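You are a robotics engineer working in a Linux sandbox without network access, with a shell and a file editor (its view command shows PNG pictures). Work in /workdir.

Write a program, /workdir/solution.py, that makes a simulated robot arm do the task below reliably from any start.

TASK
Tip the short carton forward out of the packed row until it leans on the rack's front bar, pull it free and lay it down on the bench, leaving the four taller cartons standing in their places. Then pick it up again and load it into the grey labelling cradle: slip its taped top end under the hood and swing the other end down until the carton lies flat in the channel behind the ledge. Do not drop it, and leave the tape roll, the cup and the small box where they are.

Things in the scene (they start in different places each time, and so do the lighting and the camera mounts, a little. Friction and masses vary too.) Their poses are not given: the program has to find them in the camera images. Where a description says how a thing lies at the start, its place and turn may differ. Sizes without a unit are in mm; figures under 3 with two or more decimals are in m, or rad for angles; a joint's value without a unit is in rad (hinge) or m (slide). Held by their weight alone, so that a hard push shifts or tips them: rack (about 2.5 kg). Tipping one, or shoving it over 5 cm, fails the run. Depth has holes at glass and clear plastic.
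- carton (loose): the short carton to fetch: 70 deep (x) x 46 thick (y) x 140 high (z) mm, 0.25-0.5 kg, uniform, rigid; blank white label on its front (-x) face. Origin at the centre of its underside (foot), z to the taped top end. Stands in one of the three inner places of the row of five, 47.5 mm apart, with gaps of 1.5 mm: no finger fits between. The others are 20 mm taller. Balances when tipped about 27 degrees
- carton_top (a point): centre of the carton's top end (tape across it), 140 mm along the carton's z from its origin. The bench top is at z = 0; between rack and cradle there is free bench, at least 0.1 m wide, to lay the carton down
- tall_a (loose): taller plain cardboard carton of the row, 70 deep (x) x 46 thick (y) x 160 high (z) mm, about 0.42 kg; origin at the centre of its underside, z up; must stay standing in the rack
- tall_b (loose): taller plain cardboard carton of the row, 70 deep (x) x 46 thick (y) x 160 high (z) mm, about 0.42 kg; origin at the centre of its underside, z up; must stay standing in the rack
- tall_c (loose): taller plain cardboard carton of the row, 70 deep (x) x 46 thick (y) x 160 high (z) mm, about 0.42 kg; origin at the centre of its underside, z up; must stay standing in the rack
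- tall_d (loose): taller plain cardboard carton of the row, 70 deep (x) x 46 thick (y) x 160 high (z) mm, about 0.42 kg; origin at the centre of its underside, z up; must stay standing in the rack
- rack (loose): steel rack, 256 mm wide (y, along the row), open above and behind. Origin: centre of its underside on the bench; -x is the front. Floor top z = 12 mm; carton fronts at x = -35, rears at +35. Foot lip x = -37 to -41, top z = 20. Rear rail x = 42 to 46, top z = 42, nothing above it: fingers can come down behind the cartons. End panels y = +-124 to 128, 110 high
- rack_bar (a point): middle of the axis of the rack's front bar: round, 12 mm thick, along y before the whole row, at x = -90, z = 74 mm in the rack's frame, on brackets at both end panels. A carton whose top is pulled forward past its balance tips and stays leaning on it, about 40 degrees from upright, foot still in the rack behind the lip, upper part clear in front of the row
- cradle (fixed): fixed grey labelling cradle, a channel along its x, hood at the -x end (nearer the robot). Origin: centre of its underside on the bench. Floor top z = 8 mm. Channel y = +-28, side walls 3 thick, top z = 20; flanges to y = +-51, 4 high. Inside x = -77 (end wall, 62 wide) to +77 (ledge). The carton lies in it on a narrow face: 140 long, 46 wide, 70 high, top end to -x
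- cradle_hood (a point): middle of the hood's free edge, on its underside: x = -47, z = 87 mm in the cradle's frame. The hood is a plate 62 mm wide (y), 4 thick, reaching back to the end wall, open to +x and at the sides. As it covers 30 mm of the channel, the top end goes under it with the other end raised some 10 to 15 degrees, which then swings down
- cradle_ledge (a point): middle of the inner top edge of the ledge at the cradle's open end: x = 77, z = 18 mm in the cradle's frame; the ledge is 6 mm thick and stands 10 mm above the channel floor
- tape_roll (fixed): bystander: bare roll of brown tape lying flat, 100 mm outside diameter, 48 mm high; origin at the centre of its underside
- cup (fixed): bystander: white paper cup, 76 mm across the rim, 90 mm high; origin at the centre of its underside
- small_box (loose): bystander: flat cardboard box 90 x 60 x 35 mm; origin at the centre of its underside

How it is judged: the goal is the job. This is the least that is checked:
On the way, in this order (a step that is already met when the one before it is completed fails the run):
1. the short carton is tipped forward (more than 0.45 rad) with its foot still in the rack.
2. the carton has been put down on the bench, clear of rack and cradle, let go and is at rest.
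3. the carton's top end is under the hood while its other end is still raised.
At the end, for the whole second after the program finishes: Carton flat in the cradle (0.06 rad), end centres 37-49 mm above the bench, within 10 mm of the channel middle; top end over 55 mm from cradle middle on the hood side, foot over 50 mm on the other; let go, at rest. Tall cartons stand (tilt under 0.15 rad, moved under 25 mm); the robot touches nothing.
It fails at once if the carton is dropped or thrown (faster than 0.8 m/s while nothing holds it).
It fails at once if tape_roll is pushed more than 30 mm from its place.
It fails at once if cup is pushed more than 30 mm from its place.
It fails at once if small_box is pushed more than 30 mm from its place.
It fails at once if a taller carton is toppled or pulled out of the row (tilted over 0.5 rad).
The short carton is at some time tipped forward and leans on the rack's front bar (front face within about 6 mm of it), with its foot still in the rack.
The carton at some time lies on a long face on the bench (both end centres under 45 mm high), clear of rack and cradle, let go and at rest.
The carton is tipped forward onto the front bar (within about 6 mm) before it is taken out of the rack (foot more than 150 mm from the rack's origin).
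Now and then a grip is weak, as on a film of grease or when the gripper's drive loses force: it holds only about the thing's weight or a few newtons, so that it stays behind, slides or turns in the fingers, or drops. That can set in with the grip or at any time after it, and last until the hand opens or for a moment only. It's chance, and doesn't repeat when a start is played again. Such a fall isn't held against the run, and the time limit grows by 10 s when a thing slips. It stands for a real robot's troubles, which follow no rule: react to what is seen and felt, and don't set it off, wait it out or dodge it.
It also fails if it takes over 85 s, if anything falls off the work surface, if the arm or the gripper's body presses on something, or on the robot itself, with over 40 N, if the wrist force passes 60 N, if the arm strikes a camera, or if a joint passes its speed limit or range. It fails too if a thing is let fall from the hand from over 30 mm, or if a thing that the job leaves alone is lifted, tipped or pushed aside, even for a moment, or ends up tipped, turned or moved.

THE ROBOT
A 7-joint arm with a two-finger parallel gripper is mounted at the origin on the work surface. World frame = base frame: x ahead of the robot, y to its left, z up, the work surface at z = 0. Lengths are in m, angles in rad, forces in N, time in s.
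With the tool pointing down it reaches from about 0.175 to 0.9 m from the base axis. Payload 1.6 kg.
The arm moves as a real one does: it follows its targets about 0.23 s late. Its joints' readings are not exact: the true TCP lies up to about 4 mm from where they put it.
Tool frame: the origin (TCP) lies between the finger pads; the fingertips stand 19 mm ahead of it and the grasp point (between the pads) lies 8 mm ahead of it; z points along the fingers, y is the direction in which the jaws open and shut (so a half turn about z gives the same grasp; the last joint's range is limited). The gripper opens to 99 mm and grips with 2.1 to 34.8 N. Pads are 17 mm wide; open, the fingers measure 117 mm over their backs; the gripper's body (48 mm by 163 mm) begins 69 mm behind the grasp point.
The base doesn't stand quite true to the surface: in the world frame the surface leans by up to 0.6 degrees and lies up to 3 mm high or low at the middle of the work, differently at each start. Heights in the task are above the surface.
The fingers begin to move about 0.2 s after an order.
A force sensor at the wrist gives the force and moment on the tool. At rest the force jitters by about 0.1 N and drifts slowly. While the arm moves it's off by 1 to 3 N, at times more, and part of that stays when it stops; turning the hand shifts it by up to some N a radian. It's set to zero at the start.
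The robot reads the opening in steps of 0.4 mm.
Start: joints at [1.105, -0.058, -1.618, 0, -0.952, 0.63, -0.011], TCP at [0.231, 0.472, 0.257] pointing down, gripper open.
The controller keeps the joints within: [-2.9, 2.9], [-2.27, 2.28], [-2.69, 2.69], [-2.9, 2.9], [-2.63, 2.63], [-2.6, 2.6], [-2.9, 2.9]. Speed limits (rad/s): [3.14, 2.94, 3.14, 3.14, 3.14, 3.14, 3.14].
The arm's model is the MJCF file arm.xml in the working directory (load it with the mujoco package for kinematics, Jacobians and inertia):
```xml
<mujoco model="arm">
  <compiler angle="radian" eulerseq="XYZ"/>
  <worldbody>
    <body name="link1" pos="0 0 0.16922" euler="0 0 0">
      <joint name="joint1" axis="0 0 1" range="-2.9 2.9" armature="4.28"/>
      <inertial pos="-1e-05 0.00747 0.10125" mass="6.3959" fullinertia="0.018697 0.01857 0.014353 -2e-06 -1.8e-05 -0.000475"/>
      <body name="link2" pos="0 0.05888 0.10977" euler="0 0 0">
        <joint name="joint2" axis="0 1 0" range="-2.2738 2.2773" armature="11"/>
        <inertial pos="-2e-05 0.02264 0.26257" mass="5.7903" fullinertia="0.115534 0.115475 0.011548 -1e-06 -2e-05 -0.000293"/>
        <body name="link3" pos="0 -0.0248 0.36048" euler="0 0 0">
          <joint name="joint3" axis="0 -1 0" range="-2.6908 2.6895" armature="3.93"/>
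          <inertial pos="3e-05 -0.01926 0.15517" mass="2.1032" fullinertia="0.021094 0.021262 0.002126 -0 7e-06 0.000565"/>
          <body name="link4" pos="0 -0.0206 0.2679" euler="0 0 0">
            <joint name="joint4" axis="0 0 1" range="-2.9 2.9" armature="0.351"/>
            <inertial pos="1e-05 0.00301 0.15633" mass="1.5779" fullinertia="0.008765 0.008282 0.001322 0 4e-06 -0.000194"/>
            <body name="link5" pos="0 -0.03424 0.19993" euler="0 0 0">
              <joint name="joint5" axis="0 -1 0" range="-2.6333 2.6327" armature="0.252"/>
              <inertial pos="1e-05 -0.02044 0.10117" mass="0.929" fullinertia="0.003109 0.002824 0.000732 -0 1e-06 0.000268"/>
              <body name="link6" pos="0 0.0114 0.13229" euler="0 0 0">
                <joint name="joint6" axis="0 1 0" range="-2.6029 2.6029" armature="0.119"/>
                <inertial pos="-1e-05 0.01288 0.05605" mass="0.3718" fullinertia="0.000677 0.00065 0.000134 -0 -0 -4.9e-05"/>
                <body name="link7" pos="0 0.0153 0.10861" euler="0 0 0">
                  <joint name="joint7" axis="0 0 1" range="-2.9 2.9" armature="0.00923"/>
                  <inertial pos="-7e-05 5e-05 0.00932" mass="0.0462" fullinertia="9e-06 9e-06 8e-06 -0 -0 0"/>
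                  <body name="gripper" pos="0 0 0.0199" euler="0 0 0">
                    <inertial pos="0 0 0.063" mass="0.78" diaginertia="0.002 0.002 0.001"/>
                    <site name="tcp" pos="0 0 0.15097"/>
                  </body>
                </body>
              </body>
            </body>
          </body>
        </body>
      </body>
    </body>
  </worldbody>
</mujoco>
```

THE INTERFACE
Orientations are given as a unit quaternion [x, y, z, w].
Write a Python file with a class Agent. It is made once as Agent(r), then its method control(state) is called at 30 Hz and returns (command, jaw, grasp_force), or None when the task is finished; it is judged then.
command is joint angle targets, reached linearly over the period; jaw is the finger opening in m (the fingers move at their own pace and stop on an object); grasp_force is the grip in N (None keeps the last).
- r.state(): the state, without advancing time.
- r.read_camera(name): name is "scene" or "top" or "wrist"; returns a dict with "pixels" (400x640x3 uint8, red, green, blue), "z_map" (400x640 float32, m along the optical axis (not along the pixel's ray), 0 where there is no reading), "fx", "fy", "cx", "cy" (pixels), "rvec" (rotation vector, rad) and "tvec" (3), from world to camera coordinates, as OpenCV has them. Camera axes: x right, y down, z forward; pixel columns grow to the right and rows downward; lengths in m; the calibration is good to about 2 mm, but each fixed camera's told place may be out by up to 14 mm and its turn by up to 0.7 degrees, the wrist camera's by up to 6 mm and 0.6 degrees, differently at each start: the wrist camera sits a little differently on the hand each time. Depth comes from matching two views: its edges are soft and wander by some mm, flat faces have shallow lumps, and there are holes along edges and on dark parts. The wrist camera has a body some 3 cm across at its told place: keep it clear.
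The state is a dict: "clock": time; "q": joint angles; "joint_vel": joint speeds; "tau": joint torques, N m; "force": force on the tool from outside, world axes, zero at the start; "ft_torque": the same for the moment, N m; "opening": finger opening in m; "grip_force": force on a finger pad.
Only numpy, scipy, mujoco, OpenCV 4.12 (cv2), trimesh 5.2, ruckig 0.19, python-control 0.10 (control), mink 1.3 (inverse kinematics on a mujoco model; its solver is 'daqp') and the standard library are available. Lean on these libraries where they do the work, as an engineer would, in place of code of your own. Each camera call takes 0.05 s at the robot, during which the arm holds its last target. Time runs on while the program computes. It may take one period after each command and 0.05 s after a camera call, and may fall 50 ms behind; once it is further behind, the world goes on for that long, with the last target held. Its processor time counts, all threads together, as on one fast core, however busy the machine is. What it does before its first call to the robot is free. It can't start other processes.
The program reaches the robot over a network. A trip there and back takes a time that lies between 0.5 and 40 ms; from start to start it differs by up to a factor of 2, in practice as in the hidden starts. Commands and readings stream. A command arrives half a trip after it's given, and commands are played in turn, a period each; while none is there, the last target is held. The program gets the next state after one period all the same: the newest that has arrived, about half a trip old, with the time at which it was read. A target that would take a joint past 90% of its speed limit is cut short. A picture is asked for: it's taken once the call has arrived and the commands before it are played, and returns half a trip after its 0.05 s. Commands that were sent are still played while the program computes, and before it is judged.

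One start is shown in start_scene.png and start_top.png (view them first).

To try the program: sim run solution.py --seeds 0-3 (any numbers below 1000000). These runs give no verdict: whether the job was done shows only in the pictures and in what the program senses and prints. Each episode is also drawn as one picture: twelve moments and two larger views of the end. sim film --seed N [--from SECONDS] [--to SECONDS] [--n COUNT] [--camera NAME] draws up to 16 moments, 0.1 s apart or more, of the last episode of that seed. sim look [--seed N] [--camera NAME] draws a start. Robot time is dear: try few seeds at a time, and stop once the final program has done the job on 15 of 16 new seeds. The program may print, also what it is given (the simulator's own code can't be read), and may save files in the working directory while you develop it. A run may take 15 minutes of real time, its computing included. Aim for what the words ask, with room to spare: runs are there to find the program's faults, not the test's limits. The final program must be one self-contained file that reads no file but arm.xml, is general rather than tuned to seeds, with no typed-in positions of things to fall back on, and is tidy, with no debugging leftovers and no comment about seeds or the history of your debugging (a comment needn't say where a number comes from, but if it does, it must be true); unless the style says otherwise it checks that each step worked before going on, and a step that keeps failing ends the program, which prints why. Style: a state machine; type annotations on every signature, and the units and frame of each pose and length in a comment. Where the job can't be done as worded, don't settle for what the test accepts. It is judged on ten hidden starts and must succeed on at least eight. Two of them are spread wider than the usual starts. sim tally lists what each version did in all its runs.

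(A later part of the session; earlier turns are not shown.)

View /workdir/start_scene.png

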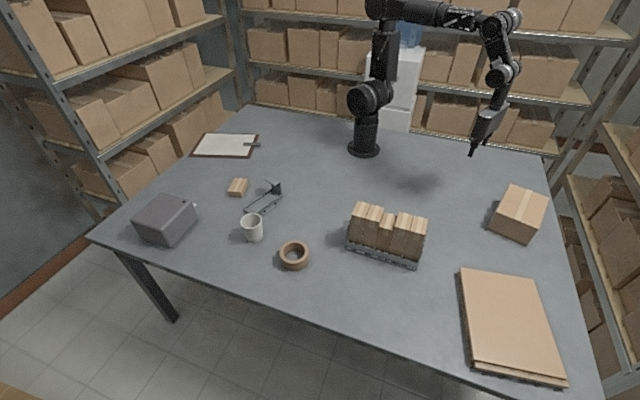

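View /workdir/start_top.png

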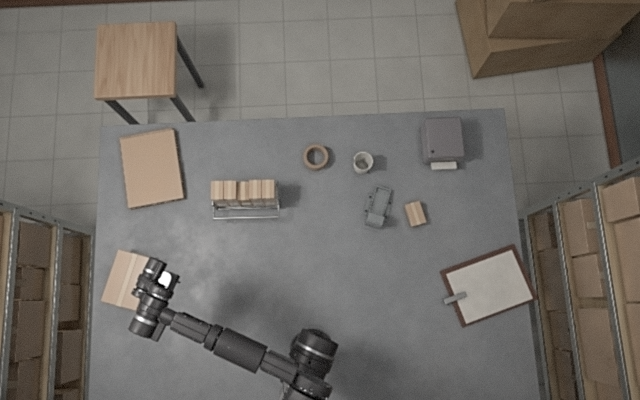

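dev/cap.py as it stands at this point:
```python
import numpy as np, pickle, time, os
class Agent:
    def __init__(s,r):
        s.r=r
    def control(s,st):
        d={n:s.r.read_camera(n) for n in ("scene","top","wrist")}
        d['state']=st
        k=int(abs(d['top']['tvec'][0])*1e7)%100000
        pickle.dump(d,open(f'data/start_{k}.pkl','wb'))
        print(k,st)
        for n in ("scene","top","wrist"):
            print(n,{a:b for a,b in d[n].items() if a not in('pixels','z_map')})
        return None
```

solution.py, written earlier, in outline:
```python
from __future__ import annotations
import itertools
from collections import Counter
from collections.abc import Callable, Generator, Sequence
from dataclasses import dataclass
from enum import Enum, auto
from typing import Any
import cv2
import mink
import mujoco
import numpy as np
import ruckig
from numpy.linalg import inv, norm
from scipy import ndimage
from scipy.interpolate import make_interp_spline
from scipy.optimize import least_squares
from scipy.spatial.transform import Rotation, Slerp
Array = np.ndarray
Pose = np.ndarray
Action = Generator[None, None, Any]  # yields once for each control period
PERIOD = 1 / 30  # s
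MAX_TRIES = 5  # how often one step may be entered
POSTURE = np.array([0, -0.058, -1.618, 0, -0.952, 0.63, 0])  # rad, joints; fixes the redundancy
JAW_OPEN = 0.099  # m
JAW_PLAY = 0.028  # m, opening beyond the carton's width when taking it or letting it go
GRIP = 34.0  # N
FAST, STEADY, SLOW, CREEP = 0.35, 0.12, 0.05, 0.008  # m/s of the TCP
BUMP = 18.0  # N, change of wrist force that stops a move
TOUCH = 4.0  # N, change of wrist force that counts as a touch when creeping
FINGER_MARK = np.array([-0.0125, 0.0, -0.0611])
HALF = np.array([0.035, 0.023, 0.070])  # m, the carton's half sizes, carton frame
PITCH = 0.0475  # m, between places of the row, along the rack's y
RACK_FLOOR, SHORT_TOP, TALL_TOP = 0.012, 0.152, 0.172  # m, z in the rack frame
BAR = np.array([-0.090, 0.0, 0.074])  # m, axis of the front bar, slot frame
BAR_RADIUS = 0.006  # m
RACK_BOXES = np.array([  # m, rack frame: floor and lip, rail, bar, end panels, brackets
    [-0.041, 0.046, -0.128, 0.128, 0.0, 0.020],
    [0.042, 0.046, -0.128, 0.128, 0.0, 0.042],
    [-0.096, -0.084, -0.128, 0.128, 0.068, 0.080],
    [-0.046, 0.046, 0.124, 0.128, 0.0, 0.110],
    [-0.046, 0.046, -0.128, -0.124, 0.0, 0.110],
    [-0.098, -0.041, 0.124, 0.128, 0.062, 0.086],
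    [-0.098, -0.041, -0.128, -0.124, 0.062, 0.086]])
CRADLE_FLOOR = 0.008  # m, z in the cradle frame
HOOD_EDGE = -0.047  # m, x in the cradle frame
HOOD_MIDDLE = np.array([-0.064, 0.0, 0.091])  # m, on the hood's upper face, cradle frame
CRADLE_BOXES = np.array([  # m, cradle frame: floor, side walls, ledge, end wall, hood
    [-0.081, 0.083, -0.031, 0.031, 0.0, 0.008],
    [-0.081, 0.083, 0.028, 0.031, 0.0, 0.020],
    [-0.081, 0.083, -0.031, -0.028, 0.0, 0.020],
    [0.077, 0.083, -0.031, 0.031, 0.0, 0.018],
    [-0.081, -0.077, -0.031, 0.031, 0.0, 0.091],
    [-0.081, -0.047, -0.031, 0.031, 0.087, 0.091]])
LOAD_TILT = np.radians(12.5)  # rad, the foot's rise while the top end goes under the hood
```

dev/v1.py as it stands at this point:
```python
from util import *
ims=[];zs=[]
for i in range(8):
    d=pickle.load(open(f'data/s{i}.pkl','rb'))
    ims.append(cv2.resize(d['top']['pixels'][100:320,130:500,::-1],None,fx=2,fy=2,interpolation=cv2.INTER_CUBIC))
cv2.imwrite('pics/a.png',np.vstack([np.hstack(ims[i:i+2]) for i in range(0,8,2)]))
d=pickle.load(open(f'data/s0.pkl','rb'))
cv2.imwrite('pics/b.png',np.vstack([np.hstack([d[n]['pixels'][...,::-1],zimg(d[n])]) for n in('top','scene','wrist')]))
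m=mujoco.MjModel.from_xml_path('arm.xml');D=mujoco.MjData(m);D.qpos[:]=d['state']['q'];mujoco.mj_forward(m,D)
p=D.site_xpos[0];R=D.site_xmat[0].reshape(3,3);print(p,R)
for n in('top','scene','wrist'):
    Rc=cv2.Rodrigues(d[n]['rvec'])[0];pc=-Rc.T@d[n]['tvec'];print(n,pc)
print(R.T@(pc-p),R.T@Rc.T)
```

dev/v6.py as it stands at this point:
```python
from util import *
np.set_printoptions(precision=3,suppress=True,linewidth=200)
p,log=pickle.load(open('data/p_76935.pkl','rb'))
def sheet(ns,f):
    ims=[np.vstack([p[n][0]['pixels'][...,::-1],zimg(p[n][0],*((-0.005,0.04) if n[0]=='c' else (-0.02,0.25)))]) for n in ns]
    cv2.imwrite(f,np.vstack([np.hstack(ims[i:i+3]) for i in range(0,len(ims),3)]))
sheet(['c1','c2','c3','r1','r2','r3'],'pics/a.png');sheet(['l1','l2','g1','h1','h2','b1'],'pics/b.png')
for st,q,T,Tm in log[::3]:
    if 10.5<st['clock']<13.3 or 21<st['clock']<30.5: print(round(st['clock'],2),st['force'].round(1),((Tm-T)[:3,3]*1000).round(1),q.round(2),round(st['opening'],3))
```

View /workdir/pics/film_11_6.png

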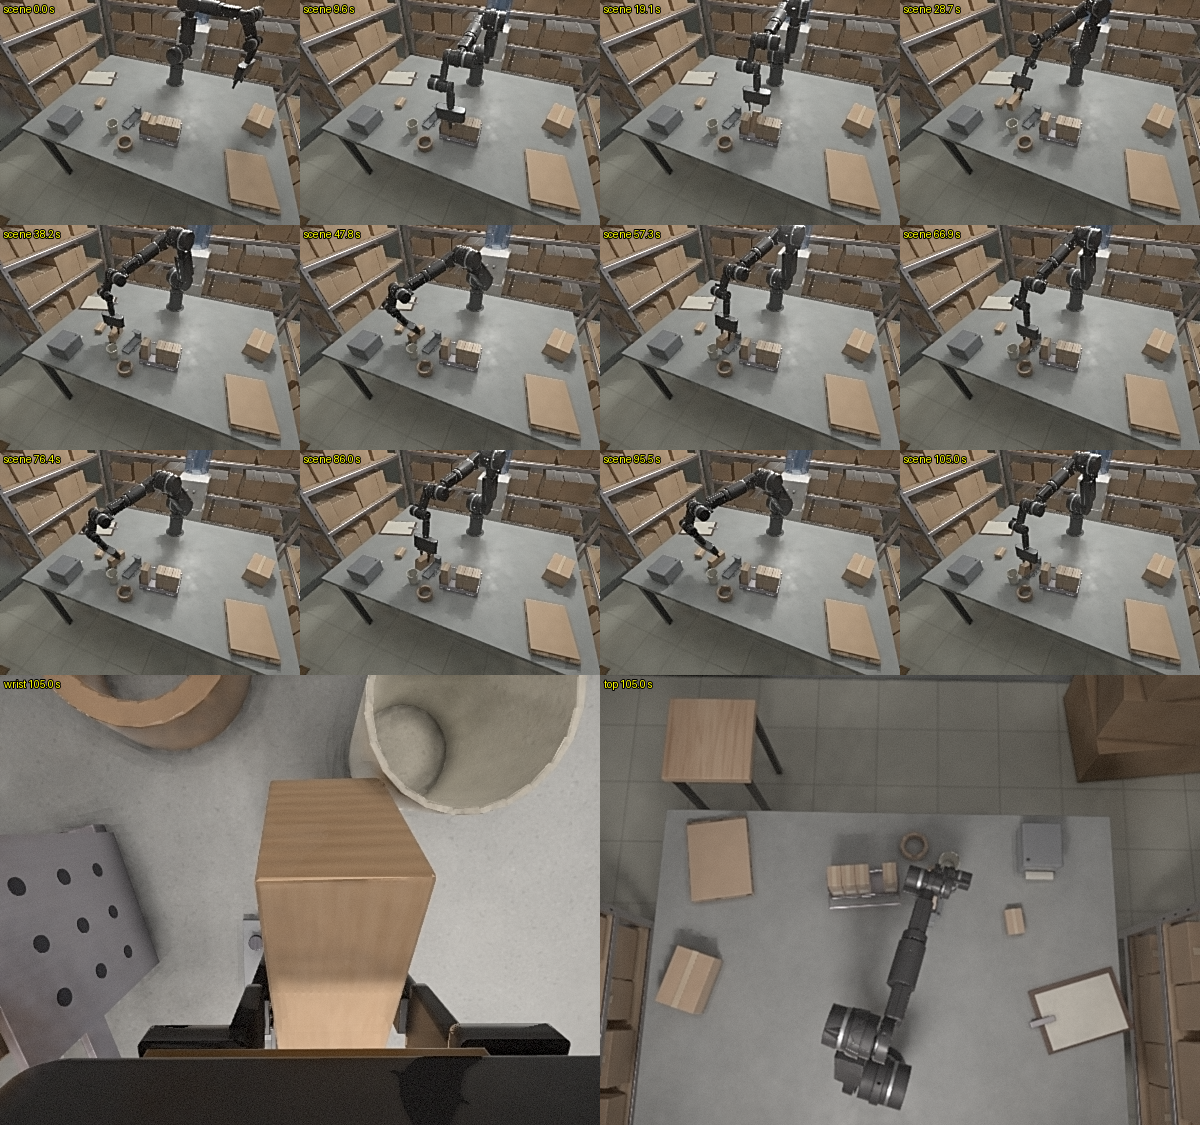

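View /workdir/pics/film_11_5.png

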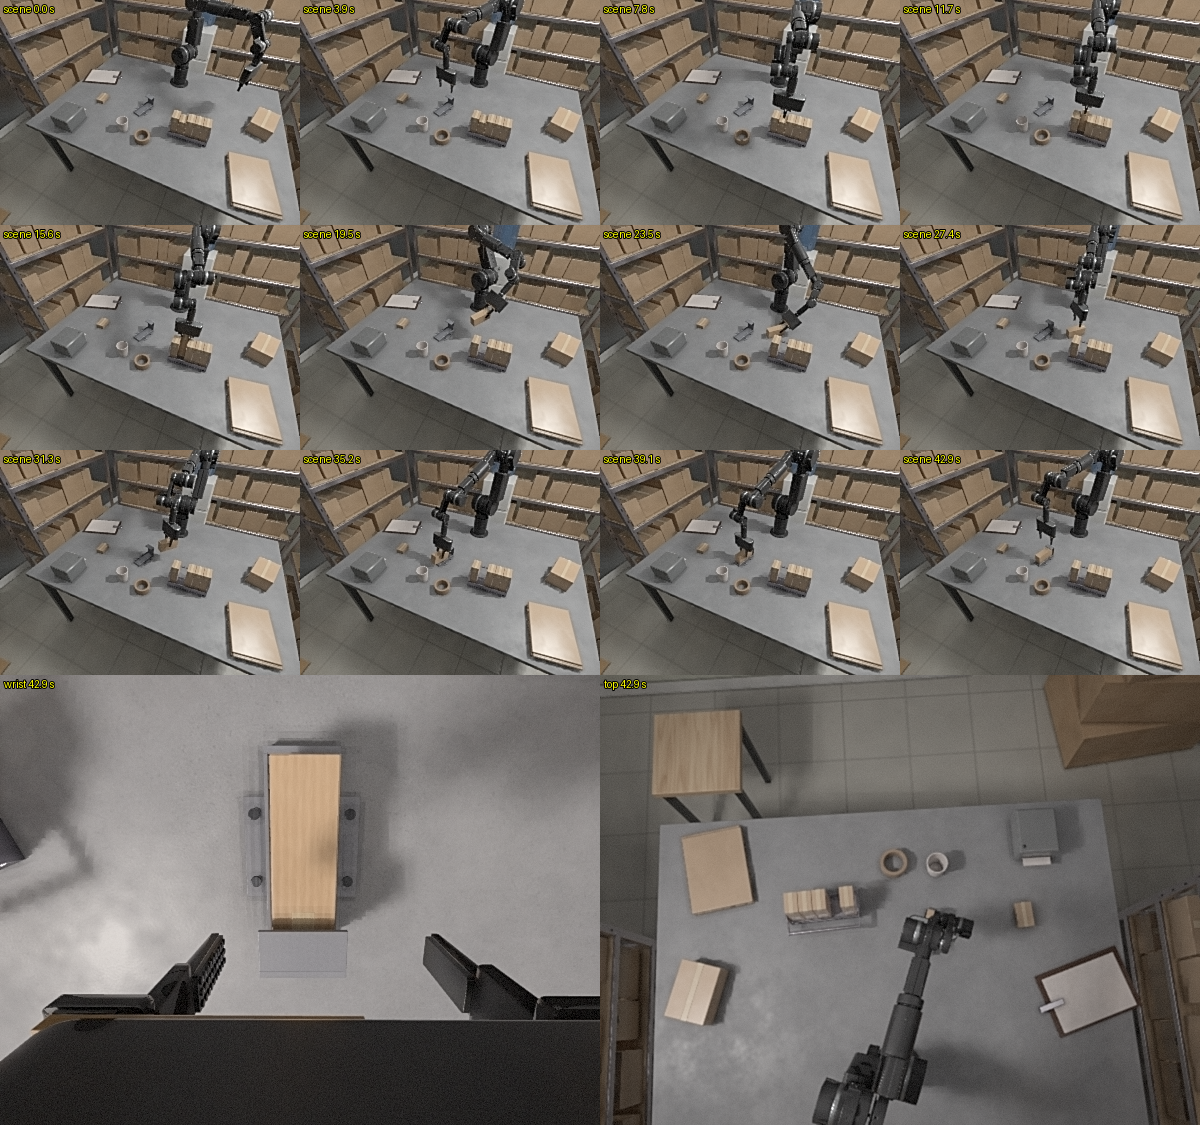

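```bash
cd /workdir; sed -i '/print/d;/for n in ("scene","top","wrist"):$/d' dev/cap.py; sim run dev/cap.py --seeds 8-39 | grep -c ran; ls -tr data/start_* | wc -l
cat > dev/v7.py <<'E'
import sys,glob;sys.path.insert(0,'.')
from solution import *
import pickle
np.set_printoptions(precision=1,suppress=True,linewidth=200)
arm=Arm();M=[];ims=[]
fs=[f'data/s{i}.pkl' for i in range(8)]+sorted(glob.glob('data/start_*'),key=__import__('os').path.getmtime)
for f in fs:
    d=pickle.load(open(f,'rb'));told=inv(arm.forward(d['state']['q']))@told_pose(d['wrist']);m=finger_mark(Shot(d['wrist'],told));M.append(m)
    s=Shot(d['top'],told_pose(d['top']));P=apply(inv(find_bench(s,0.01)),s.points)
    try:
        r=rough_row(P,s.solid);h=rough_hoods(P,s.depth>0,r);print(f,(m-FINGER_MARK)*1000,r[:2,3]*1000,round(np.degrees(heading(r))),[x*1000 for x in h])
    except Setback as e: print(f,e)
    im=d['top']['pixels'][100:320,140:500,::-1].copy();cv2.putText(im,f[5:-4],(5,210),0,.5,(0,255,255));ims.append(im)
print(np.mean(M,0)*1000,np.std(M,0)*1000,(np.max(M,0)+np.min(M,0))*500)
cv2.imwrite('pics/a.png',np.vstack([np.hstack(ims[i:i+5]) for i in range(0,40,5)]))
E
python dev/v7.py
```

View /workdir/pics/a.png

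```text
32
32
data/s0.pkl [ 2.4 -2.9 -1.3] [665.7 119.9] -1 [array([ 419.5, -119.8,   80.2])]
data/s1.pkl [ 1.3  3.1 -0.8] [607.6 183.1] 15 [array([ 476.7, -139.7,   85.3])]
data/s2.pkl [ 3.4 -1.3  0.7] [567.  121.2] -1 [array([ 570.7, -116.9,   81.3])]
data/s3.pkl [-1.3 -1.1 -2.1] [447.5 241.6] 10 [array([ 360.2, -320.2,   83.1])]
data/s4.pkl [-1.9 -0.8  5.3] [499.8 308.5] -1 [array([ 393.1, -261.3,   80.1]), array([ 783.8, -192.6,   67.2])]
data/s5.pkl [-4.8 -2.2  3. ] [571.1 225.1] 2 [array([ 401.1, -120.5,   79.7])]
data/s6.pkl [-0.9 -2.6 -4. ] [648.9  74.9] 6 [array([ 530.3, -150.4,   81.8])]
data/s7.pkl [-1.2  1.2 -1.3] [470.6 246.9] 3 [array([ 350. , -248.7,   79.7])]
data/start_88467.pkl [ 3.7 -2.   2. ] [569.4 153.4] -2 [array([ 454.9, -298.9,   76.4])]
data/start_80695.pkl [-0.3 -3.2 -1.1] [650.7 143.4] 13 [array([ 508. , -186.4,   79.8])]
data/start_55919.pkl [ 0.6  1.5 -0.9] [540.3 183.9] 12 [array([ 479.1, -232.2,   82.1])]
data/start_91995.pkl [2.9 2.7 3.7] [559.  194.9] 0 [array([ 397.9, -181.9,   78.6])]
data/start_97757.pkl [-2.9 -0.5 -3.5] [578.9 299.2] 2 [array([ 468.8, -129.4,   80.7])]
data/start_51710.pkl [ 1.5 -2.3 -1.1] [608.9 246.7] 17 [array([ 399.5, -335.7,   77. ])]
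data/start_28242.pkl [-0.7 -3.5 -2.8] [652.8 254.7] 2 [array([564. , -78.8,  82.6])]
data/start_48604.pkl [-2.2  4.5 -3.5] [524.6 124. ] -1 [array([ 438.9, -133.3,   78.6])]
data/start_11781.pkl [ 2.7 -1.6 -3.7] [607.  162.6] 0 [array([ 377.6, -331.2,   81. ])]
data/start_49258.pkl [ 2.3  0.4 -3. ] [660.1 144.8] 6 [array([ 515.6, -231.8,   74.4])]
data/start_12193.pkl [-4.2  0.4 -3.4] [472.6 149.9] 4 [array([ 317.7, -294.4,   77.8]), array([ 699.9, -472.5,   87.6])]
data/start_5511.pkl [1.  2.3 0.1] [570.1 153.7] 0 [array([ 441.8, -206.8,   80. ])]
data/start_72183.pkl [-1.6 -1.1 -2.3] [656.4 129.3] 10 [array([ 399. , -420. ,   75.6])]
data/start_59825.pkl [-2.9 -0.5 -1.4] [661.5 171.2] 1 [array([442. , -64. ,  82.9])]
data/start_4546.pkl [ 0.2 -1.2 -4.9] [630.5 167.2] -2 [array([ 454.4, -247.9,   76.4]), array([ 741. , -198.6,   64.2])]
data/start_90779.pkl [ 1.3 -1.4  2.1] [668.4 188.1] 11 [array([ 381.5, -164.5,   79.3])]
data/start_68432.pkl [-5.3  3.7  2.6] [464.7 308.2] 8 [array([ 404.6, -236.9,   73.1])]
data/start_83998.pkl [ 1.8  2.8 -0.6] [611.8 102.5] 4 [array([ 420.4, -361.6,   72.8])]
data/start_59872.pkl [ 3.5  0.3 -1.3] [605.3 234.4] 11 [array([ 505.7, -171.6,   80.8])]
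data/start_93894.pkl [-1.2 -3.8  2. ] [656. 279.] 4 [array([ 418.9, -305.4,   83. ])]
data/start_79831.pkl [-3.3  2.   2.4] [460.8 299.9] -2 [array([ 353.7, -337.3,   76.7])]
data/start_71598.pkl [ 2.3 -1.1  2.3] [640.3 135.3] 9 [array([ 533.9, -103.6,   81.9])]
data/start_72673.pkl [ 2.4 -1.3 -2.6] [540.5 230.4] 5 [array([ 350. , -345.2,   81. ])]
data/start_58661.pkl [-4.  -4.6 -0.8] [501.3 269.8] 5 [array([ 383.2, -223. ,   83.5])]
data/start_54771.pkl [-1.3 -0.3 -2.2] [545.3 330.9] 5 [array([ 462.6, -196.7,   85.4])]
data/start_87216.pkl [ 3.   1.9 -0.4] [545.7 317.9] 12 [array([ 488. , -326.4,   76.8])]
data/start_35723.pkl [-6.2 -1.1  1.1] [591.1 248.1] 1 [array([ 350.5, -298.1,   78.4])]
data/start_54350.pkl [ 2.7 -2.1  4.1] [631.6 130.5] 18 [array([ 349.2, -286.1,   80.1])]
data/start_53547.pkl [1.2 0.9 4. ] [537.7 285.6] 12 [array([ 341.6, -276.6,   72.6])]
data/start_71958.pkl [-1.1 -3.1  3. ] [521.2 230.3] 6 [array([ 433.5, -256.8,   74.9]), array([ 721.9, -259.9,   63.6])]
data/start_57745.pkl [ 2.1 -1.8 -1.3] [624.9  78.5] 10 [array([ 392.4, -323.7,   78.9])]
data/start_62124.pkl [-3.2 -3.3  0.4] [616.9 144.9] 6 [array([ 403.3, -153.5,   73. ])]
[-12.7  -0.6 -61.4] [2.7 2.2 2.6] [-13.8  -0.1 -60.9]
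```

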